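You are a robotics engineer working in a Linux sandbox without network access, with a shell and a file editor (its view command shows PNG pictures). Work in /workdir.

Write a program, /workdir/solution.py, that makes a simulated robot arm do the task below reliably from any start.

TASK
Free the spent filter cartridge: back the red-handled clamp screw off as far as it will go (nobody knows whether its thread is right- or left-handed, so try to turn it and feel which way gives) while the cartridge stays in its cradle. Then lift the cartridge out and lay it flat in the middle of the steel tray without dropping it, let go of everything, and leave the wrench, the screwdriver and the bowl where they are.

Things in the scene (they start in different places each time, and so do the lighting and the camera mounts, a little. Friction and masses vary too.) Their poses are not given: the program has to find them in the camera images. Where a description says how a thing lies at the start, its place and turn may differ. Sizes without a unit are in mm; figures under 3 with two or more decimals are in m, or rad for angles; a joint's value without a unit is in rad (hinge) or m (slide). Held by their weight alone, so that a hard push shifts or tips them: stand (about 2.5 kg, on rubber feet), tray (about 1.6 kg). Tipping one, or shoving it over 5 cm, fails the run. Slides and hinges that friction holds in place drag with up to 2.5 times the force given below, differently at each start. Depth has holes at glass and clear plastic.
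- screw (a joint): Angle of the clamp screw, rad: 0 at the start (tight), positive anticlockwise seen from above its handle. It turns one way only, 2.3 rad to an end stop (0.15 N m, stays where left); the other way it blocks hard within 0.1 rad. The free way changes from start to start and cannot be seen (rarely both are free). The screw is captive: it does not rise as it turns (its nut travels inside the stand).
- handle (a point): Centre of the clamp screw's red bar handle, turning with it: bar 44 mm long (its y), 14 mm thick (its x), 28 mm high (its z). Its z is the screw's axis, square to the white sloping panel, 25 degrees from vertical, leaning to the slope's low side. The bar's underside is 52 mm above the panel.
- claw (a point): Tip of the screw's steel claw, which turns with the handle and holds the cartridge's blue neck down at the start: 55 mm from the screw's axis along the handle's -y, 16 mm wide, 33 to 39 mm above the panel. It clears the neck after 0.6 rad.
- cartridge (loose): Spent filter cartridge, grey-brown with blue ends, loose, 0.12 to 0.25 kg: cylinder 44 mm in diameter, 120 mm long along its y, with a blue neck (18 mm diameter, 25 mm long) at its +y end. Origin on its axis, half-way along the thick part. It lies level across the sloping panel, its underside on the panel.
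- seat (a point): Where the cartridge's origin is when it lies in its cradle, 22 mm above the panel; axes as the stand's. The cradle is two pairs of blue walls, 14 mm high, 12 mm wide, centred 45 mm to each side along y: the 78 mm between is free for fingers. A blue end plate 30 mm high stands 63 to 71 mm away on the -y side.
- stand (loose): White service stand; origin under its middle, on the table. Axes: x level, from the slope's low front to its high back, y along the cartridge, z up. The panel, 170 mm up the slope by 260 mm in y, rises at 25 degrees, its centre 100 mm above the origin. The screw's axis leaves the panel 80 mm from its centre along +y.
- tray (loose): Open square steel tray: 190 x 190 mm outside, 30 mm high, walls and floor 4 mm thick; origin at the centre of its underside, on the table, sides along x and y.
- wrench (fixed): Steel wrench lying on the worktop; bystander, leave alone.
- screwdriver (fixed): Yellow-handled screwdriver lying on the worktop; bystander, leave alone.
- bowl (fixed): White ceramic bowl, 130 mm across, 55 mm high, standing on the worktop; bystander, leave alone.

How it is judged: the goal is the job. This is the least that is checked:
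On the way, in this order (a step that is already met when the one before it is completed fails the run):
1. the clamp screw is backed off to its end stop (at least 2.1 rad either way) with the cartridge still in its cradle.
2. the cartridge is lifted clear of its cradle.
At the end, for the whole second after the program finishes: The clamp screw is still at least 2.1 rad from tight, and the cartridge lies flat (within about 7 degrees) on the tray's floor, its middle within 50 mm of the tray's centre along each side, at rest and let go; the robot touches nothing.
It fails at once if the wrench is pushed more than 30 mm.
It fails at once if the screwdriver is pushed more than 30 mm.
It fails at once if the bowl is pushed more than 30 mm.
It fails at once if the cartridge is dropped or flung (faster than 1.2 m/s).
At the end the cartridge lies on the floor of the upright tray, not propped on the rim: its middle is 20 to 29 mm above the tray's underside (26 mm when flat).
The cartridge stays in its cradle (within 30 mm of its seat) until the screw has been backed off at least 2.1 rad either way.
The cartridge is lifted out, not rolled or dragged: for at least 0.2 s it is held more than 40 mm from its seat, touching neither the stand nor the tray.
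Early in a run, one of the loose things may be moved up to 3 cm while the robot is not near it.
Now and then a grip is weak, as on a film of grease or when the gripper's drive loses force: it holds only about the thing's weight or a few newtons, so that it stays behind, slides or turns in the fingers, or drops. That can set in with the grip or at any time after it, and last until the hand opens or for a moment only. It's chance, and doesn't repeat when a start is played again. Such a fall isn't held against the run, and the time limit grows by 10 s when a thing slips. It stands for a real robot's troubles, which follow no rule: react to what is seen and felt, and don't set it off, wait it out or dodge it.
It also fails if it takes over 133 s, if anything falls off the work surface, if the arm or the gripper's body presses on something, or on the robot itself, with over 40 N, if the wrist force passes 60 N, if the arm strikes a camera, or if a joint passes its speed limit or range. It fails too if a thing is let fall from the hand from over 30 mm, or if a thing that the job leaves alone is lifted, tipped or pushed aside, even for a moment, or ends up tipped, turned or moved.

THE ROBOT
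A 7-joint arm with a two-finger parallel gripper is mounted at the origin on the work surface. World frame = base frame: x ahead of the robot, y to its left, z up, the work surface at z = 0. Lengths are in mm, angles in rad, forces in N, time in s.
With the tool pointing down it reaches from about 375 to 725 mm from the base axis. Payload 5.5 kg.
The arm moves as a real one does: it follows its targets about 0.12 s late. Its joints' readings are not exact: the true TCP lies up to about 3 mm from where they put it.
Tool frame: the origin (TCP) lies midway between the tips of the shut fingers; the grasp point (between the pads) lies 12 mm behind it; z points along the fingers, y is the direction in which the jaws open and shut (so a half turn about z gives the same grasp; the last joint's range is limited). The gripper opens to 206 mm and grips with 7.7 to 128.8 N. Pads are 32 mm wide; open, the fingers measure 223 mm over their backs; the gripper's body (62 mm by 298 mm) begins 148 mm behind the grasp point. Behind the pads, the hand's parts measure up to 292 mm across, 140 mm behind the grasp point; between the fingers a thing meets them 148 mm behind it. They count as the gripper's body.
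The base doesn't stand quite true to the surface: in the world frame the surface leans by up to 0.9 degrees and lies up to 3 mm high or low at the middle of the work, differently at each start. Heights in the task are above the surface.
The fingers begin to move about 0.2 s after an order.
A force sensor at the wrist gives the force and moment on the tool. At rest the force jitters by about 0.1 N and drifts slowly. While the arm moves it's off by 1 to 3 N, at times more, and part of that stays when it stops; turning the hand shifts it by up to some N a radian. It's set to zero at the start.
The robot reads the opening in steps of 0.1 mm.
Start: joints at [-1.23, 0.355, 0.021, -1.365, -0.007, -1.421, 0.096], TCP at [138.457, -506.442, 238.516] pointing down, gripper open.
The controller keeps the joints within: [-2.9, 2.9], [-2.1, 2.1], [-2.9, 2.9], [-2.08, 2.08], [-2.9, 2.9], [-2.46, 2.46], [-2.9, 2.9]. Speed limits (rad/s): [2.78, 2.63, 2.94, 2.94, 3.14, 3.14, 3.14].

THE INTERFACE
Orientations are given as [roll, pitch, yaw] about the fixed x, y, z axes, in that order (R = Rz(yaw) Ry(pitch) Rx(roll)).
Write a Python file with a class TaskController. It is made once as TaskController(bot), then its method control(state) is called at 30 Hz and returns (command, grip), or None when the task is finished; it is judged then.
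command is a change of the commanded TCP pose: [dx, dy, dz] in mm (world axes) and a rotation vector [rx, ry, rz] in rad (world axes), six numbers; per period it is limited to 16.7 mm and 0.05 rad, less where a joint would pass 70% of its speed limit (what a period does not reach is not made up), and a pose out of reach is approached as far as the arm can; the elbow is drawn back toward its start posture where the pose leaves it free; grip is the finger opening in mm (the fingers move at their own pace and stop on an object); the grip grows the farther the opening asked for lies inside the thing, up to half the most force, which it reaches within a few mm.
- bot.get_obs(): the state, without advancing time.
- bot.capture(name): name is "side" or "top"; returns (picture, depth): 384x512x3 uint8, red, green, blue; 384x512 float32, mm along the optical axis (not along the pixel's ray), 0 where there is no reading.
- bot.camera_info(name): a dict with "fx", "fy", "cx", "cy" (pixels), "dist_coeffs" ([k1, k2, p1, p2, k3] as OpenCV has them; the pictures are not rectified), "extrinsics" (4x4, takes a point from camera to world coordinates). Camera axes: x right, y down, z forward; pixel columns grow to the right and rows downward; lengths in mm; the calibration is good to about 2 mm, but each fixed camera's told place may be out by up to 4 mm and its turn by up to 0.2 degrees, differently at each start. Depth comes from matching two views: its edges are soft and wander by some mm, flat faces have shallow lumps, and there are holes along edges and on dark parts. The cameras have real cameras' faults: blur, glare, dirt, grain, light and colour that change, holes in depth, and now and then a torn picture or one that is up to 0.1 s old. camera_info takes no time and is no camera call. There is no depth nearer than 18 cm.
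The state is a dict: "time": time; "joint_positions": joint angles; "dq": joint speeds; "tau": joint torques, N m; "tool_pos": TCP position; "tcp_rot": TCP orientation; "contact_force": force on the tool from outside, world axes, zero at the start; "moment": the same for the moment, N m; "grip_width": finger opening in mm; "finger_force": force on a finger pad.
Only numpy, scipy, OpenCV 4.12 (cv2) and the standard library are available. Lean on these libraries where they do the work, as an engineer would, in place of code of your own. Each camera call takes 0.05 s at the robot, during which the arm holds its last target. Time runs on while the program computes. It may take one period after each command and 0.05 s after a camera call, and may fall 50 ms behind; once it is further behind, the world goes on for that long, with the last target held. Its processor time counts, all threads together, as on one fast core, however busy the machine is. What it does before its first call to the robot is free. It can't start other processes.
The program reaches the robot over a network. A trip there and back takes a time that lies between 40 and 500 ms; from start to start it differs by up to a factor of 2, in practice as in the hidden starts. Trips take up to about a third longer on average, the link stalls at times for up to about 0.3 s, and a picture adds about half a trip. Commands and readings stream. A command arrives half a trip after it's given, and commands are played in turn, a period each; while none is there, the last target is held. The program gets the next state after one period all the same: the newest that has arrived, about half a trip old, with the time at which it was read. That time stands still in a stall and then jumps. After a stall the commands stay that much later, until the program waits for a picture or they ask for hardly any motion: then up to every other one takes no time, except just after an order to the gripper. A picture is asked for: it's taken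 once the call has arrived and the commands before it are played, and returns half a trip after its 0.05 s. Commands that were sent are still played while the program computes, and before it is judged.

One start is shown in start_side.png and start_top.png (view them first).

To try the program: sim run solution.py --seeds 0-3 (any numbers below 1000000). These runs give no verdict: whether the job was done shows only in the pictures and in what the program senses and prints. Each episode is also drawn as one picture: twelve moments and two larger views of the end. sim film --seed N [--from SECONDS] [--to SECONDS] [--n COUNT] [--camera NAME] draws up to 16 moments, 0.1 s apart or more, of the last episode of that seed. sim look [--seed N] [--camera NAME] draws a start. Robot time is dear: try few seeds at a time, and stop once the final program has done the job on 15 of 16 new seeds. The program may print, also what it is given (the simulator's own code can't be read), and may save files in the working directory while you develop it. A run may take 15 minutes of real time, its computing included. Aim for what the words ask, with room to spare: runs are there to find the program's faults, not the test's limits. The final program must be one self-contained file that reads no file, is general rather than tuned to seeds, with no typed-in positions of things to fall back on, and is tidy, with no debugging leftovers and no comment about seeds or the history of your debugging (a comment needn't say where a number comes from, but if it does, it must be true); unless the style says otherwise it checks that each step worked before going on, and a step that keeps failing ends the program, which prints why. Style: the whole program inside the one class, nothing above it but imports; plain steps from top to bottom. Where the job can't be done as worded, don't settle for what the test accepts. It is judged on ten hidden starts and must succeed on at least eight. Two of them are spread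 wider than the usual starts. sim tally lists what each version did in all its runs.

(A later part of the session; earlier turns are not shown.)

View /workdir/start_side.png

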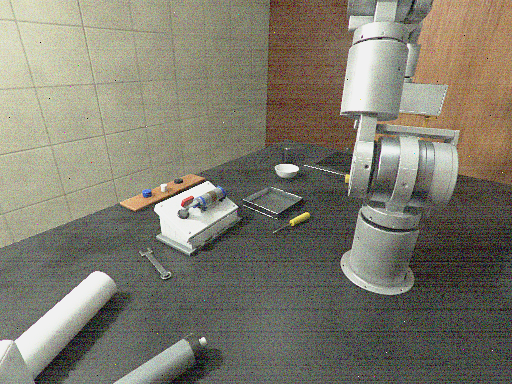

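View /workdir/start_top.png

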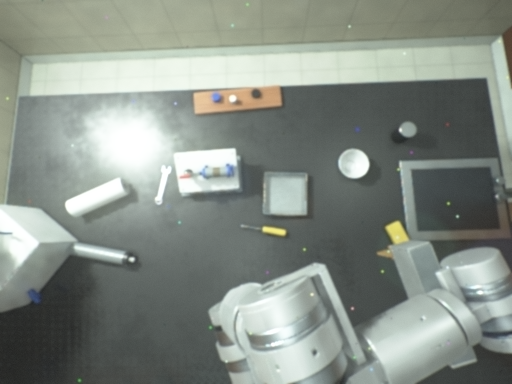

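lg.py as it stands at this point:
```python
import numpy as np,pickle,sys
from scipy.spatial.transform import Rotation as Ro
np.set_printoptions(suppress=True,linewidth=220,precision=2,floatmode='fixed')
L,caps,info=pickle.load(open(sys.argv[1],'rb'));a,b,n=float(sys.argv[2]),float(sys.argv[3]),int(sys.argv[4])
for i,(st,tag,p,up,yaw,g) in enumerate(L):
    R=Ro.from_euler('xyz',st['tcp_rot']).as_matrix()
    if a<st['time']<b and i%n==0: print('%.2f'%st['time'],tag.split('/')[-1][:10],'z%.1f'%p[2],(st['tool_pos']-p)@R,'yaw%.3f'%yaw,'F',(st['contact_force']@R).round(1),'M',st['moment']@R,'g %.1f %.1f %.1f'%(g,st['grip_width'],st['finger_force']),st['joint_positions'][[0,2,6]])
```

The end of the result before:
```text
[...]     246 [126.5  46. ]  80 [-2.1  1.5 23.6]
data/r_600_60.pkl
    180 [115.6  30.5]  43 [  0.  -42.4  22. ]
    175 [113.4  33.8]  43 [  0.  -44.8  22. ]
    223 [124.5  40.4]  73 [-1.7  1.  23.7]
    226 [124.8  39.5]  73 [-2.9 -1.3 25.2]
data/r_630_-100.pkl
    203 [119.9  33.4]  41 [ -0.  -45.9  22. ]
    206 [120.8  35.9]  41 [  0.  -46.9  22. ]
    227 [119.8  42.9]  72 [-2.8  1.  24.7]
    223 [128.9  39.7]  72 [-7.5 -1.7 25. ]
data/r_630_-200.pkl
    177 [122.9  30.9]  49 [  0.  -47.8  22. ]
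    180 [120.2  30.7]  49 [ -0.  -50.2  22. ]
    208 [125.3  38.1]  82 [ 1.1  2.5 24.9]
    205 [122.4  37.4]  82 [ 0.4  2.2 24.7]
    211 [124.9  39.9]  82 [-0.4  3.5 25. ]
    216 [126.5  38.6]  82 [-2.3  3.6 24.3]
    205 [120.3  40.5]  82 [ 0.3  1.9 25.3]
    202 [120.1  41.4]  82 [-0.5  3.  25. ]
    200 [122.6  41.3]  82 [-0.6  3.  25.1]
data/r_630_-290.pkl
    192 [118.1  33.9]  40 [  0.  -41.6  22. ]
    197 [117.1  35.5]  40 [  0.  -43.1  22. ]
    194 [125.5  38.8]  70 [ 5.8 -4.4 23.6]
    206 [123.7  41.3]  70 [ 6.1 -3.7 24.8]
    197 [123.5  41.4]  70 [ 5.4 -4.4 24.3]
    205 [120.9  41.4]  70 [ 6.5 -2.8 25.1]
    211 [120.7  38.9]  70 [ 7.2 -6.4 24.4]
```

```bash
cd /workdir; cat > drop.py <<'E'

_B2 = TaskController
class TaskController(_B2):
    n=0
    def control(s, st):
        r=super().control(st)
        if s.carrying and s.n>=0:
            s.n+=1
            when={60:25,-100:95,80:100,-200:125}.get(int(round(s.panel[1],-1)),85)
            if s.n>when:
                s.grip=50;s.n=-1;print('DROP',s.pos.round(),end=' ')
        return r
E
cat solution.py tail.py drop.py > dev2.py; sim run dev2.py --seeds 0-3
```

```text
seed 0: ran (70.02 s, 0.62 s of it while the program computed)
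  peaks (forces smoothed over 0.04 s; joint_speed as a share of its limit): {'wrist_N': 25.14, 'joint_speed': 0.39}
  printed:
    [S3 [599.   64.4] -17.4] red [189.3 200. ] red [189.4 200. ] hover>6 F5 | centr>24 F9 | The screw reached its end stop at -2.31 rad.
    back_>40 F27 | [S2 [599.1  66. ] -17.7] go_ho>45 F3 | touch False 4.5 ff0 pick_>61 F10 | DROP [ 579. -160.  215.] The cartridge slipped at 64 s.
    lay_c>64 F3 | [S2 [598.8  64.8] -17.3] Done: the screw is backed off and the cartridge lies in the tray.
    go_ho>67 F7 | 
     data/r_600_60.pkl bias [ 0.9 -1.   0. ] sink 1.0 tray [ 562.  -270.    -1.2] cart-tray [25.3 23.3 23.1]
seed 1: ran (96.52 s, 0.81 s of it while the program computed)
  peaks (forces smoothed over 0.04 s; joint_speed as a share of its limit): {'wrist_N': 18.75, 'joint_speed': 0.41}
  printed:
    [S3 [625.4 -98. ] 29.9] red [176.2 239.5] red [176.  239.7] hover>5 F6 | centr>19 F10 | The screw reached its end stop at +2.32 rad.
    back_>35 F19 | [S2 [625.3 -99.3] 30.9] go_ho>39 F6 | touch False 4.5 ff0 pick_>54 F7 | DROP [696. 117. 215.] The cartridge slipped at 57 s.
    lay_c>57 F5 | [S2 [624.5 -99.2] 31.0] go_ho>61 F5 | touch False 4.6 ff0 pick_>79 F6 | touch True 5.1 ff12 lay_c>87 F20 | [S2 [624.8 -99.7] 30.6] Done: the screw is backed off and the cartridge lies in the tray.
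    go_ho>94 F6 | 
     data/r_620_-100.pkl bias [-1.1 -4.4  0. ] sink -2.0 tray [686.  254.   -2.2] cart-tray [ 2.2  2.5 25.2]
seed 2: ran (103.88 s, 0.81 s of it while the program computed)
  peaks (forces smoothed over 0.04 s; joint_speed as a share of its limit): {'wrist_N': 19.25, 'joint_speed': 0.71}
  printed:
    [S3 [505.5  82. ] -4.4] red [200.3 220.1] red [200.3 220. ] hover>6 F3 | centr>23 F11 | The screw reached its end stop at +2.32 rad.
    back_>44 F24 | [S2 [506.7  82.2] -4.4] go_ho>48 F3 | touch False 4.5 ff0 pick_>65 F8 | DROP [612. -48. 215.] The cartridge slipped at 68 s.
    lay_c>68 F3 | [S2 [506.1  81.9] -4.5] go_ho>71 F3 | touch False 4.5 ff0 pick_>85 F16 | touch True 9.8 ff12 lay_c>96 F17 | [S2 [506.4  82.5] -4.0] Done: the screw is backed off and the cartridge lies in the tray.
    go_ho>101 F3 | 
     data/r_510_80.pkl bias [-1.3 -0.9  0. ] sink 1.4 tray [ 718.  -158.    -0.1] cart-tray [-8.2 10.9 24.9]
seed 3: ran (78.01 s, 0.78 s of it while the program computed)
  peaks (forces smoothed over 0.04 s; joint_speed as a share of its limit): {'wrist_N': 16.84, 'joint_speed': 0.38}
  printed:
    [S3 [ 634.4 -201. ] -16.1] red [159.9 240.8] red [159.9 240.8] hover>6 F2 | centr>24 F8 | The screw reached its end stop at +2.31 rad.
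    back_>45 F16 | [S2 [ 633.  -203.4] -16.3] go_ho>49 F2 | touch False 3.7 ff0 pick_>65 F14 | DROP [650. 251. 212.] The cartridge slipped at 69 s.
    lay_c>69 F3 | [S2 [ 632.5 -203.9] -16.4] Done: the screw is backed off and the cartridge lies in the tray.
    go_ho>75 F3 | 
     data/r_630_-200.pkl bias [-0.3  0.9  0. ] sink -3.5 tray [650.  250.   -0.5] cart-tray [ -0.5 -34.5  23.8]
seed 0 drawn, picture: /workdir/pics/film_33_0.png
seed 1 drawn, picture: /workdir/pics/film_33_1.png
seed 2 drawn, picture: /workdir/pics/film_33_2.png
seed 3 drawn, picture: /workdir/pics/film_33_3.png
4 run
```

```bash
cd /workdir; sim film --seed 2 --from 67 --to 92 --n 16 --camera top; python3 lg.py data/r_510_80.pkl 79 86 7 | cut -c1-130
```

View /workdir/pics/film_33_1.png

```text
picture: /workdir/pics/part_0_2.png
79.17 lower_to_t z33.0 [-0.14  0.50 -0.82] yaw-0.406 F [-0.30 -0.60  0.10] M [-0.04 -0.54  0.01] g 62.0 62.0 0.0 [-0.28  0.09  0.2
79.40 lower_to_t z32.3 [ 0.57  0.42 -1.46] yaw-0.406 F [-0.50 -0.80 -0.30] M [-0.05 -0.53 -0.01] g 62.0 62.0 0.0 [-0.28  0.09  0.2
79.64 lower_to_t z31.7 [ 0.66  0.40 -2.17] yaw-0.406 F [-0.40 -1.00 -0.10] M [-0.05 -0.55  0.00] g 62.0 62.0 0.0 [-0.27  0.08  0.2
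79.88 lower_to_t z31.0 [ 0.09  0.50 -1.89] yaw-0.406 F [-0.90 -0.50 -0.30] M [-0.06 -0.60 -0.00] g 62.0 62.0 0.0 [-0.27  0.08  0.2
80.11 lower_to_t z30.4 [ 0.41  0.43 -1.96] yaw-0.406 F [-0.40 -1.00 -0.20] M [-0.05 -0.56 -0.01] g 62.0 62.0 0.0 [-0.27  0.08  0.2
80.34 lower_to_t z29.8 [ 0.39  0.44 -1.98] yaw-0.406 F [-0.30 -0.60 -0.30] M [-0.05 -0.55 -0.01] g 62.0 62.0 0.0 [-0.27  0.08  0.2
80.58 lower_to_t z29.1 [ 0.40  0.43 -1.98] yaw-0.406 F [ 0.00 -0.70 -0.00] M [-0.05 -0.56 -0.01] g 62.0 62.0 0.0 [-0.27  0.08  0.2
80.81 lower_to_t z28.5 [ 0.39  0.44 -1.98] yaw-0.406 F [-0.30 -0.80 -0.10] M [-0.04 -0.55  0.00] g 62.0 62.0 0.0 [-0.27  0.07  0.2
81.03 lower_to_t z28.3 [ 0.39  0.44 -1.54] yaw-0.406 F [-0.30 -0.60 -0.30] M [-0.05 -0.55  0.00] g 62.0 62.0 0.0 [-0.27  0.07  0.2
81.28 lower_to_t z28.3 [ 0.39  0.43 -0.86] yaw-0.406 F [-0.40 -0.60 -0.30] M [-0.05 -0.53 -0.01] g 62.0 62.0 0.0 [-0.27  0.07  0.2
81.50 lower_to_t z28.3 [ 0.36  0.44 -0.31] yaw-0.406 F [-0.20 -0.70 -0.00] M [-0.05 -0.56  0.00] g 62.0 62.0 0.0 [-0.27  0.07  0.2
81.74 centre_jaw z28.3 [ 0.45  0.43 -0.36] yaw-0.406 F [-0.20 -0.70 -0.10] M [-0.04 -0.54 -0.01] g 55.3 62.0 0.0 [-0.27  0.07  0.2
81.97 centre_jaw z28.3 [ 0.47  0.42 -0.34] yaw-0.406 F [-0.20 -0.50  0.20] M [-0.04 -0.55  0.00] g 54.4 62.0 0.0 [-0.27  0.07  0.2
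82.20 centre_jaw z28.3 [ 0.49  0.42 -0.33] yaw-0.406 F [-0.10 -0.60  0.00] M [-0.05 -0.55 -0.01] g 53.5 62.0 0.0 [-0.26  0.07  0.2
82.44 centre_jaw z28.3 [ 0.54 -2.34 -0.38] yaw-0.406 F [-0.10  3.10  0.50] M [-0.94 -0.48 -0.05] g 57.3 55.6 1.5 [-0.26  0.06  0.2
82.67 centre_jaw z28.2 [ 0.62 -6.23 -0.36] yaw-0.406 F [0.50 3.20 0.70] M [-1.13 -0.37 -0.06] g 57.3 54.5 1.9 [-0.26  0.06  0.24]
82.91 squeeze z28.2 [ 0.61 -6.93 -0.37] yaw-0.406 F [0.50 3.40 0.80] M [-1.18 -0.28 -0.07] g 43.0 53.5 1.9 [-0.26  0.06  0.24]
83.12 squeeze z28.2 [ 0.49 -5.22 -0.16] yaw-0.406 F [-0.80 -0.90 -0.60] M [-0.03 -0.54 -0.00] g 43.0 57.0 0.0 [-0.27  0.06  0.23]
83.37 squeeze z28.2 [ 1.29 -1.20 -0.10] yaw-0.406 F [-0.70 -3.30 -0.60] M [ 0.60 -0.58 -0.04] g 43.0 57.3 1.1 [-0.27  0.06  0.23]
83.61 squeeze z28.2 [ 0.78 -0.40  0.14] yaw-0.406 F [ 0.50 -0.20 -2.10] M [-1.07 -0.15 -0.16] g 43.0 44.2 6.9 [-0.27  0.06  0.23]
83.84 squeeze z28.2 [0.76 0.16 0.14] yaw-0.406 F [ 1.60  3.40 -2.00] M [-1.38  0.20 -0.15] g 43.0 43.7 27.4 [-0.27  0.06  0.23]
84.07 glide z29.9 [0.37 0.57 1.73] yaw-0.406 F [ 0.60 -1.10 -2.40] M [-0.07 -0.16 -0.09] g 43.0 43.7 27.9 [-0.27  0.06  0.23]
84.29 glide z40.1 [-2.44  0.83 11.67] yaw-0.406 F [ 1.30 -2.80 -1.70] M [ 0.55  0.02 -0.06] g 43.0 43.7 27.6 [-0.27  0.06  0.23]
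84.54 glide z55.6 [-6.24  1.00 26.69] yaw-0.406 F [ 1.20 -4.10 -1.80] M [ 0.89 -0.05 -0.05] g 43.0 43.7 27.5 [-0.27  0.06  0.23]
84.78 glide z70.1 [-11.28   1.66  37.81] yaw-0.406 F [-1.70 -0.40  3.30] M [-0.05 -0.76 -0.01] g 43.0 43.7 27.0 [-0.27  0.06  0.22
85.00 glide z77.8 [-7.81  2.34 30.21] yaw-0.406 F [-1.00 -0.80  2.20] M [-0.06 -0.65 -0.01] g 43.0 43.7 27.1 [-0.27  0.06  0.22]
85.24 travel z85.4 [-4.78  0.60 20.89] yaw-0.406 F [-0.70 -1.30  1.60] M [-0.03 -0.69 -0.01] g 43.0 43.7 27.1 [-0.27  0.07  0.22]
85.47 travel z116.1 [-9.28  0.50 39.56] yaw-0.406 F [-0.70 -0.30  1.50] M [-0.06 -0.67 -0.00] g 43.0 43.7 27.1 [-0.28  0.07  0.22]
85.71 travel z159.2 [-19.28   1.18  77.76] yaw-0.406 F [-0.90 -1.30  2.60] M [-0.04 -0.68 -0.01] g 43.0 43.7 27.1 [-0.28  0.07  0.
85.94 travel z197.2 [-25.20   0.88  97.79] yaw-0.406 F [-0.70 -0.80  4.10] M [-0.01 -0.74 -0.00] g 43.0 43.7 27.1 [-0.28  0.08  0.
```

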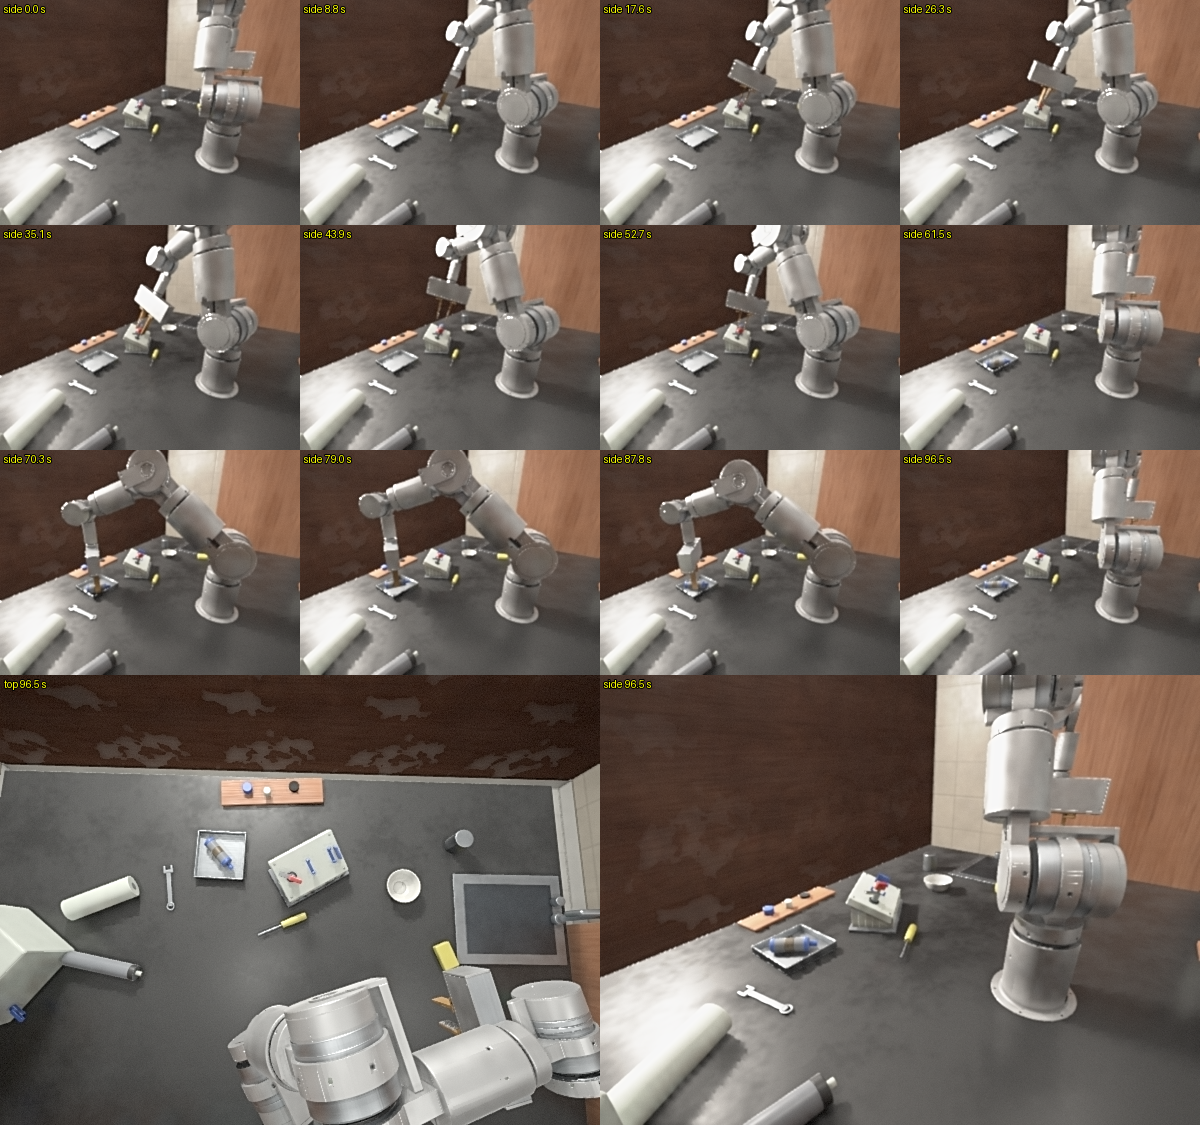

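```bash
cd /workdir; cat > scan.py <<'E'

_B=TaskController
class TaskController(_B):
    def control(s,st):
        eye,rays=s.cameras['top'];d=s.bot.capture('top')[1];s.points=eye+rays*np.where(d>0,d,np.nan)[...,None]
        try:
            s.find_table();s.find_stand();s.find_tray()
            w=s.on_screw_axis(60+469)-[0,0,333]
            print('P %.0f %.0f yaw %.0f wrist %.0f tray %.0f %.0f r %.0f'%(*s.panel[:2],np.degrees(s.azimuth(s.panel_axes[:,0])),np.linalg.norm(w),*s.tray[0][:2],np.hypot(*s.tray[0][:2])))
        except s.Failed as e: print('P FAIL',e)
E
cat solution.py scan.py > dev3.py; sim run dev3.py --seeds 100-179 | grep -E "^seed.*ran|P " | paste - - | sed 's/: ran.*P//' > scan.txt; grep FAIL scan.txt; sort -k8 -n scan.txt | head -6; echo; sort -k13 -n scan.txt | tail -4;echo; sort -k13 -n scan.txt | head -2; echo; sort -k6 -n scan.txt | sed -n '1,2p;79,80p'; echo; sort -k4 -n scan.txt | sed -n '1,2p;79,80p'
sed -i 's/when=.*/when=12 if s.panel[1]>150 else 32 if s.panel[1]<0 else 60/' drop.py; cat solution.py tail.py drop.py > dev2.py; sim run dev2.py --seeds 4-6
```

```text
seed 174 479 -56 yaw -0 wrist 353 tray 710 142 r 724
seed 141 489 -119 yaw 9 wrist 367 tray 638 262 r 690
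seed 115 499 -138 yaw 8 wrist 376 tray 606 214 r 643
seed 103 507 -151 yaw 6 wrist 378 tray 546 146 r 565
seed 168 513 124 yaw 31 wrist 382 tray 630 -246 r 676
seed 157 530 -81 yaw -0 wrist 387 tray 574 226 r 617

seed 147 535 -231 yaw -27 wrist 447 tray 706 118 r 716
seed 167 567 225 yaw -13 wrist 561 tray 718 -86 r 723
seed 120 610 45 yaw 17 wrist 452 tray 678 -254 r 724
seed 174 479 -56 yaw -0 wrist 353 tray 710 142 r 724

seed 153 552 249 yaw 14 wrist 485 tray 490 -54 r 493
seed 133 547 226 yaw 32 wrist 436 tray 506 -114 r 519

seed 156 635 -275 yaw -29 wrist 545 tray 514 122 r 528
seed 147 535 -231 yaw -27 wrist 447 tray 706 118 r 716
seed 135 595 232 yaw 32 wrist 477 tray 674 -234 r 713
seed 116 546 307 yaw 38 wrist 463 tray 674 -154 r 691

seed 159 617 -278 yaw -25 wrist 518 tray 646 218 r 682
seed 156 635 -275 yaw -29 wrist 545 tray 514 122 r 528
seed 140 566 278 yaw 21 wrist 493 tray 698 -118 r 708
seed 116 546 307 yaw 38 wrist 463 tray 674 -154 r 691
seed 4: ran (101.76 s, 0.61 s of it while the program computed)
  peaks (forces smoothed over 0.04 s; joint_speed as a share of its limit): {'wrist_N': 17.54, 'joint_speed': 0.39}
  printed:
    [S3 [580.  170.8] -7.5] red [198.7 186.9] red [198.7 186.3] hover>6 F7 | centr>22 F9 | The screw reached its end stop at +2.31 rad.
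    back_>43 F26 | [S2 [579.4 169.2] -7.4] go_ho>48 F4 | touch False 4.5 ff0 DROP [563. 129. 127.] pick_>63 F9 | The cartridge slipped at 63 s.
    lay_c>63 F1 | [S2 [578.8 169.6] -7.6] go_ho>68 F5 | touch False 4.5 ff0 pick_>84 F9 | touch True 6.8 ff12 lay_c>94 F20 | [S2 [579.2 169.7] -7.9] Done: the screw is backed off and the cartridge lies in the tray.
    go_ho>99 F3 | 
     data/r_580_170.pkl bias [ 4.1 -0.4 -0. ] sink -0.4 tray [ 622.  -250.    -0.3] cart-tray [-1.4  5.  22.7]
seed 5: ran (68.68 s, 0.89 s of it while the program computed)
  peaks (forces smoothed over 0.04 s; joint_speed as a share of its limit): {'wrist_N': 12.45, 'joint_speed': 0.38}
  printed:
    [S3 [ 630.3 -291.2] -17.6] red [160.8 250.8] red [160.9 250.9] hover>5 F3 | centr>21 F9 | The screw reached its end stop at +2.34 rad.
    back_>42 F20 | [S2 [ 629.9 -291.7] -17.1] go_ho>45 F3 | touch False 4.3 ff0 DROP [ 592. -328.  152.] pick_>60 F9 | The cartridge slipped at 61 s.
    lay_c>61 F3 | Gave up at 63 s: the cartridge is not seen lying anywhere.
    go_ho>63 F3 | 
     data/r_630_-290.pkl bias [ 1.9 -1.1  0. ] sink -0.7 tray [598.  122.    1.1] cart-tray [  10.5 -452.8  113.3]
seed 6: ran (101.83 s, 0.64 s of it while the program computed)
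  peaks (forces smoothed over 0.04 s; joint_speed as a share of its limit): {'wrist_N': 19.08, 'joint_speed': 0.4}
  printed:
    [S3 [575.  136.8] 11.4] red [193.7 203.5] red [193.6 203.6] hover>6 F4 | centr>23 F10 | The screw reached its end stop at +2.32 rad.
    back_>44 F27 | [S2 [574.2 134.7] 12.0] go_ho>49 F5 | touch False 4.5 ff0 pick_>65 F4 | DROP [563.  76. 215.] The cartridge slipped at 67 s.
    lay_c>67 F4 | [S2 [574.4 134. ] 12.2] go_ho>70 F5 | touch True 0.1 ff3 pick_>86 F12 | touch True 1.1 ff29 lay_c>94 F18 | [S2 [574.8 134.5] 11.9] Done: the screw is backed off and the cartridge lies in the tray.
    go_ho>99 F7 | 
     data/r_570_130.pkl bias [ 1.9 -1.7  0. ] sink -0.8 tray [ 646.  -154.    -1.4] cart-tray [ 1.2  1.3 24.3]
seed 4 drawn, picture: /workdir/pics/film_116_4.png
seed 5 drawn, picture: /workdir/pics/film_116_5.png
seed 6 drawn, picture: /workdir/pics/film_116_6.png
3 run
```

```bash
cd /workdir; python3 lg.py data/r_570_130.pkl 78 95 7 | cut -c1-130
```

View /workdir/pics/film_116_5.png

View /workdir/pics/film_116_6.png

```text
78.03 arrive z18.2 [ 0.41  0.18 -2.26] yaw-1.320 F [ 0.50 -0.10 -0.30] M [0.03 0.02 0.01] g 62.0 62.0 0.0 [ 0.36 -0.04  1.63]
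78.26 lower_to_t z17.6 [ 0.45  0.47 -0.82] yaw-1.320 F [ 0.10 -0.20 -0.40] M [ 0.09  0.02 -0.02] g 62.0 62.0 0.2 [ 0.36 -0.04  1.6
78.49 lower_to_t z17.0 [ 0.47  0.95 -1.27] yaw-1.320 F [-0.30 -5.50 -2.40] M [ 1.58 -0.11 -0.04] g 62.0 61.9 2.9 [ 0.37 -0.05  1.6
78.73 glide z18.4 [0.31 0.67 0.39] yaw-1.320 F [-0.80 -5.70 -6.70] M [ 1.41 -0.18 -0.03] g 62.0 61.9 4.2 [ 0.37 -0.05  1.62]
78.97 arrive z21.1 [0.09 1.02 4.04] yaw-1.320 F [ 0.50 -1.40 -2.40] M [ 0.35  0.04 -0.02] g 62.0 62.0 1.2 [ 0.37 -0.06  1.61]
79.20 arrive z21.1 [-0.01 -0.17  4.19] yaw-1.320 F [-0.20 -0.00 -0.90] M [ 0.14  0.02 -0.02] g 62.0 62.0 0.3 [ 0.38 -0.06  1.61]
79.43 arrive z21.1 [ 0.60 -0.37  2.26] yaw-1.320 F [ 0.20 -0.30 -0.00] M [ 0.20  0.01 -0.02] g 62.0 62.0 0.2 [ 0.38 -0.07  1.61]
79.67 centre_jaw z21.1 [0.46 0.19 0.36] yaw-1.320 F [ 0.00  0.80 -0.10] M [ 0.01  0.02 -0.01] g 55.3 62.0 0.0 [ 0.38 -0.07  1.61]
79.89 centre_jaw z21.1 [ 0.40 -0.08 -0.29] yaw-1.320 F [-0.20  0.60 -0.10] M [ 0.00  0.00 -0.02] g 54.4 62.0 0.0 [ 0.39 -0.08  1.6
80.13 centre_jaw z21.1 [ 0.37 -0.25 -0.73] yaw-1.320 F [-0.20  0.30 -0.10] M [0.01 0.01 0.01] g 53.5 62.0 0.0 [ 0.39 -0.08  1.60]
80.37 centre_jaw z21.1 [ 0.33 -0.50 -1.13] yaw-1.320 F [-0.40  0.40  0.10] M [ 0.01 -0.00  0.01] g 52.5 55.3 0.0 [ 0.39 -0.08  1.6
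80.60 centre_jaw z21.1 [ 0.29 -0.74 -1.49] yaw-1.320 F [-0.30  0.40 -0.30] M [ 0.00  0.00 -0.00] g 51.6 54.4 0.0 [ 0.39 -0.08  1.6
80.83 centre_jaw z21.1 [ 0.29 -0.78 -1.52] yaw-1.320 F [-0.00  0.10 -0.10] M [ 0.02  0.01 -0.01] g 50.7 53.4 0.0 [ 0.40 -0.09  1.6
81.07 centre_jaw z21.1 [ 0.39 -0.07 -0.56] yaw-1.320 F [-0.00 -0.10  0.10] M [0.02 0.02 0.01] g 49.7 52.5 0.0 [ 0.40 -0.09  1.60]
81.30 centre_jaw z21.1 [ 0.40 -0.02 -0.45] yaw-1.320 F [-0.10 -0.20  0.10] M [ 0.02  0.02 -0.00] g 48.8 51.4 0.0 [ 0.40 -0.09  1.5
81.53 centre_jaw z21.1 [ 0.41 -0.00 -0.43] yaw-1.320 F [-0.30  0.10  0.00] M [0.03 0.01 0.01] g 47.9 50.6 0.0 [ 0.40 -0.09  1.59]
81.76 centre_jaw z21.1 [ 0.41  0.01 -0.42] yaw-1.320 F [-0.40  0.10  0.10] M [ 0.03  0.02 -0.01] g 46.9 49.7 0.0 [ 0.40 -0.10  1.5
82.00 centre_jaw z21.1 [ 0.41  0.00 -0.42] yaw-1.320 F [ 0.00 -0.00  0.10] M [0.03 0.00 0.01] g 46.0 48.7 0.0 [ 0.40 -0.10  1.59]
82.22 centre_jaw z21.1 [ 0.41  0.00 -0.42] yaw-1.320 F [-0.10 -0.10  0.20] M [-0.00  0.01  0.00] g 45.1 47.8 0.0 [ 0.40 -0.10  1.5
82.47 centre_jaw z21.1 [ 0.40  0.00 -0.42] yaw-1.320 F [-0.10  0.00  0.10] M [ 0.04  0.02 -0.00] g 44.1 46.9 0.0 [ 0.41 -0.10  1.5
82.70 centre_jaw z21.1 [ 0.41 -0.04 -0.43] yaw-1.320 F [-0.30 -0.50 -0.10] M [ 0.14 -0.01  0.01] g 43.5 45.9 0.2 [ 0.41 -0.10  1.5
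82.93 centre_jaw z21.1 [ 0.40  0.02 -0.46] yaw-1.320 F [-0.40 -0.30 -1.40] M [ 0.10 -0.02  0.03] g 45.0 45.0 4.4 [ 0.41 -0.10  1.5
83.17 centre_jaw z21.1 [ 0.42  0.50 -0.47] yaw-1.320 F [-0.40 -0.60 -2.60] M [ 0.19 -0.03  0.04] g 45.0 44.4 20.1 [ 0.41 -0.10  1.
83.40 squeeze z21.1 [ 0.42  0.55 -0.47] yaw-1.320 F [-0.20 -0.60 -3.20] M [ 0.20 -0.02  0.03] g 43.0 44.2 30.1 [ 0.41 -0.11  1.59]
83.63 squeeze z21.1 [ 0.45  0.29 -0.41] yaw-1.320 F [-0.40  1.00 -4.40] M [-0.35 -0.05 -0.01] g 43.0 45.0 4.6 [ 0.41 -0.11  1.59]
83.87 squeeze z21.1 [ 0.48  0.35 -0.40] yaw-1.320 F [ 0.20  0.10 -4.70] M [0.01 0.05 0.04] g 43.0 44.5 16.0 [ 0.41 -0.11  1.59]
84.10 squeeze z21.1 [ 0.35  0.29 -0.48] yaw-1.320 F [0.50 0.00 0.10] M [0.02 0.11 0.01] g 43.0 44.0 40.9 [ 0.41 -0.11  1.59]
84.33 squeeze z21.1 [ 0.36  0.20 -0.42] yaw-1.320 F [-0.40  2.00 -7.60] M [-0.67 -0.11 -0.01] g 43.0 44.0 40.9 [ 0.41 -0.11  1.59]
84.57 glide z24.9 [0.35 0.20 3.33] yaw-1.320 F [-0.40  2.00 -7.70] M [-0.72 -0.12 -0.01] g 43.0 44.0 40.9 [ 0.41 -0.11  1.58]
84.80 glide z37.1 [ 0.35  0.18 15.56] yaw-1.320 F [-0.40  2.00 -7.90] M [-0.70 -0.09 -0.01] g 43.0 44.0 40.9 [ 0.41 -0.11  1.58]
85.03 glide z53.0 [ 0.31  0.38 31.19] yaw-1.320 F [-0.20 -0.40  2.10] M [0.07 0.03 0.01] g 43.0 44.0 40.9 [ 0.41 -0.11  1.58]
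85.27 glide z66.1 [-0.28  1.89 36.71] yaw-1.320 F [-0.40  0.10  2.90] M [ 0.01  0.03 -0.01] g 43.0 44.0 40.9 [ 0.41 -0.11  1.59]
85.49 glide z71.1 [-0.53 -0.03 24.47] yaw-1.320 F [ 0.20 -0.30  1.70] M [ 0.03  0.04 -0.00] g 43.0 44.0 40.9 [ 0.42 -0.11  1.59]
85.73 travel z84.9 [ 0.06 -0.45 22.46] yaw-1.320 F [-0.50 -0.20  1.80] M [0.02 0.03 0.01] g 43.0 44.0 40.9 [ 0.42 -0.12  1.59]
85.97 travel z120.8 [ 0.34 -0.72 49.97] yaw-1.320 F [-0.20  0.20  1.60] M [ 0.02  0.02 -0.00] g 43.0 44.0 40.9 [ 0.42 -0.12  1.60]
86.20 travel z165.3 [ 0.73  1.07 89.46] yaw-1.320 F [-0.60  0.70  3.80] M [-0.01  0.04  0.01] g 43.0 44.0 40.9 [ 0.42 -0.12  1.60]
86.42 travel z201.3 [ 0.64 -0.23 97.31] yaw-1.320 F [-0.60  0.20  1.90] M [ 0.04  0.01 -0.01] g 43.0 44.0 40.9 [ 0.42 -0.12  1.60]
86.67 travel z215.0 [ 1.60 -0.30 65.83] yaw-1.320 F [-0.50 -0.10  2.70] M [ 0.01  0.00 -0.01] g 43.0 44.0 40.9 [ 0.42 -0.12  1.61]
86.90 travel z215.0 [-7.36  7.27 23.78] yaw-1.301 F [-0.60  0.60  1.00] M [-0.01 -0.00  0.00] g 43.0 44.0 40.9 [ 0.42 -0.11  1.62]
87.13 travel z215.0 [-33.38  28.65   0.35] yaw-1.249 F [-0.10  0.20  0.50] M [0.01 0.00 0.00] g 43.0 44.0 40.9 [ 0.41 -0.10  1.63]
87.36 travel z215.0 [-72.55  58.28  -1.28] yaw-1.171 F [-1.20  1.30  1.90] M [-0.14 -0.09  0.01] g 43.0 44.0 40.9 [ 0.40 -0.09  1.
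87.60 travel z215.0 [-111.38   65.74   -1.65] yaw-1.079 F [-0.30  0.20  1.80] M [-0.01 -0.09  0.01] g 43.0 44.0 40.9 [ 0.35 -0.08 
87.83 travel z215.0 [-141.02   52.19   -1.41] yaw-0.987 F [-1.00  1.30  2.10] M [-0.01 -0.08  0.00] g 43.0 44.0 40.9 [ 0.25 -0.06 
88.07 travel z215.0 [-147.04   22.96   -1.66] yaw-0.908 F [-0.20  0.40  1.40] M [ 0.03 -0.03 -0.00] g 43.0 44.0 40.9 [ 0.14 -0.03 
88.30 travel z215.0 [-122.39   -3.94   -1.83] yaw-0.856 F [-0.40  0.10  2.20] M [0.02 0.00 0.01] g 43.0 44.0 40.9 [0.01 0.02 1.05]
88.53 travel z215.0 [-72.42 -13.09  -1.90] yaw-0.838 F [-0.70  0.60  1.30] M [-0.00  0.07  0.01] g 43.0 44.0 40.9 [-0.10  0.07  0.
88.77 glide z201.5 [-23.72  -6.42 -15.30] yaw-0.838 F [-0.50  0.70  2.00] M [-0.04  0.11  0.00] g 43.0 44.0 40.9 [-0.19  0.11  0.7
89.00 glide z165.9 [  0.09   0.78 -50.42] yaw-0.838 F [0.50 1.60 1.50] M [-0.08  0.15 -0.01] g 43.0 44.0 40.9 [-0.23  0.14  0.73]
89.23 glide z121.0 [  0.03   1.44 -91.13] yaw-0.838 F [-1.30  1.00  0.40] M [-0.07 -0.05  0.01] g 43.0 44.0 40.9 [-0.23  0.15  0.7
89.47 glide z83.2 [   0.83    2.97 -100.27] yaw-0.838 F [-1.60  1.80  1.30] M [-0.07 -0.02  0.01] g 43.0 44.0 40.9 [-0.23  0.14  0
89.70 glide z66.0 [  0.43   3.56 -74.19] yaw-0.838 F [-2.20  0.30  1.80] M [-0.01 -0.02  0.01] g 43.0 44.0 40.9 [-0.22  0.12  0.72
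89.93 arrive z65.7 [ -0.36   3.54 -31.30] yaw-0.838 F [-1.20  0.80  2.40] M [-0.02 -0.01  0.01] g 43.0 44.0 40.9 [-0.22  0.11  0.7
90.17 arrive z65.7 [-0.36  2.25 -4.25] yaw-0.838 F [-1.20  0.50  3.20] M [-0.00 -0.00  0.01] g 43.0 44.0 40.9 [-0.22  0.10  0.72]
90.39 glide z64.9 [ 0.44  0.72 -1.23] yaw-0.838 F [-1.00  0.50  1.90] M [-0.02 -0.01  0.02] g 43.5 44.0 40.9 [-0.22  0.10  0.72]
90.62 glide z59.6 [ 0.67  0.51 -6.53] yaw-0.838 F [-1.10  0.80  1.90] M [-0.03 -0.02  0.02] g 43.5 44.0 40.9 [-0.22  0.10  0.72]
90.87 glide z50.6 [  0.71   0.47 -15.31] yaw-0.838 F [-1.20  0.80  1.70] M [-0.03 -0.01  0.01] g 43.5 44.0 40.9 [-0.22  0.10  0.72
91.10 glide z40.3 [  0.75   0.06 -23.65] yaw-0.838 F [-1.00  0.90  1.10] M [-0.06 -0.01  0.01] g 43.5 44.2 28.7 [-0.22  0.10  0.72
91.33 glide z31.0 [ -0.31  -1.10 -24.41] yaw-0.838 F [-1.20  0.50  1.70] M [-0.03 -0.02  0.03] g 43.5 44.2 28.7 [-0.22  0.10  0.72
91.57 glide z25.1 [ -0.74  -1.09 -19.26] yaw-0.838 F [-0.90  0.80  1.80] M [-0.05  0.01  0.01] g 43.5 44.2 28.7 [-0.22  0.10  0.72
91.79 arrive z23.7 [ -0.77  -1.48 -10.93] yaw-0.838 F [-0.70  0.80  2.20] M [-0.03  0.00 -0.00] g 43.5 44.2 28.7 [-0.22  0.10  0.7
92.03 arrive z23.7 [-0.70 -1.39 -3.17] yaw-0.838 F [-0.70  0.80  1.90] M [-0.00 -0.01  0.00] g 43.5 44.2 28.7 [-0.22  0.10  0.72]
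92.27 lower_to_t z23.4 [ 0.12 -0.00 -0.86] yaw-0.838 F [-1.10  0.90  1.90] M [-0.04 -0.01  0.01] g 43.5 44.2 28.7 [-0.22  0.10  0.
92.50 lower_to_t z22.7 [ 0.44  0.01 -1.52] yaw-0.838 F [-1.40  0.80  1.80] M [-0.03 -0.03  0.03] g 43.5 44.2 28.7 [-0.22  0.10  0.
92.73 lower_to_t z22.0 [ 0.37  0.25 -1.98] yaw-0.838 F [-1.00  0.60  1.70] M [-0.01 -0.02  0.02] g 43.5 44.2 28.7 [-0.22  0.10  0.
92.87 lower_to_t z21.6 [ 0.35  0.33 -2.24] yaw-0.838 F [-1.10  0.60  1.70] M [-0.02 -0.01  0.00] g 43.5 44.2 28.7 [-0.22  0.10  0.
93.20 lower_to_t z20.9 [ 0.38  0.43 -1.82] yaw-0.838 F [-1.40  0.80  1.70] M [-0.01 -0.02  0.01] g 43.5 44.2 28.7 [-0.22  0.10  0.
93.43 wait_for_f z20.8 [ 0.62  0.39 -1.74] yaw-0.838 F [-3.10  0.30 -7.20] M [ 0.07 -0.55  0.02] g 62.0 44.2 28.7 [-0.22  0.10  0.
93.66 wait_for_f z20.8 [ 1.16  0.49 -1.72] yaw-0.838 F [-3.20  0.80 -9.40] M [-0.01 -0.67  0.01] g 62.0 44.2 28.7 [-0.22  0.10  0.
93.90 wait_for_f z20.8 [ 1.19  0.48 -1.65] yaw-0.838 F [-2.90  0.40 -8.40] M [ 0.13 -0.49  0.11] g 62.0 44.5 4.6 [-0.22  0.10  0.7
94.13 glide z26.0 [0.79 1.38 4.89] yaw-0.838 F [-1.40  1.10  0.20] M [-0.04 -0.03  0.01] g 62.0 61.7 0.0 [-0.22  0.10  0.73]
94.36 glide z45.8 [ 0.54  0.89 24.85] yaw-0.838 F [-1.40  1.00  0.10] M [-0.02 -0.03  0.02] g 62.0 62.0 0.0 [-0.22  0.10  0.73]
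94.60 glide z65.7 [ 0.28  0.34 44.75] yaw-0.838 F [-1.10  0.90  0.10] M [-0.03 -0.00  0.02] g 62.0 62.0 0.0 [-0.22  0.10  0.73]
94.83 travel z72.0 [-2.27  1.99 40.53] yaw-0.838 F [-0.90  2.10  1.70] M [-0.04 -0.02 -0.01] g 62.0 62.0 0.0 [-0.22  0.11  0.73]
```

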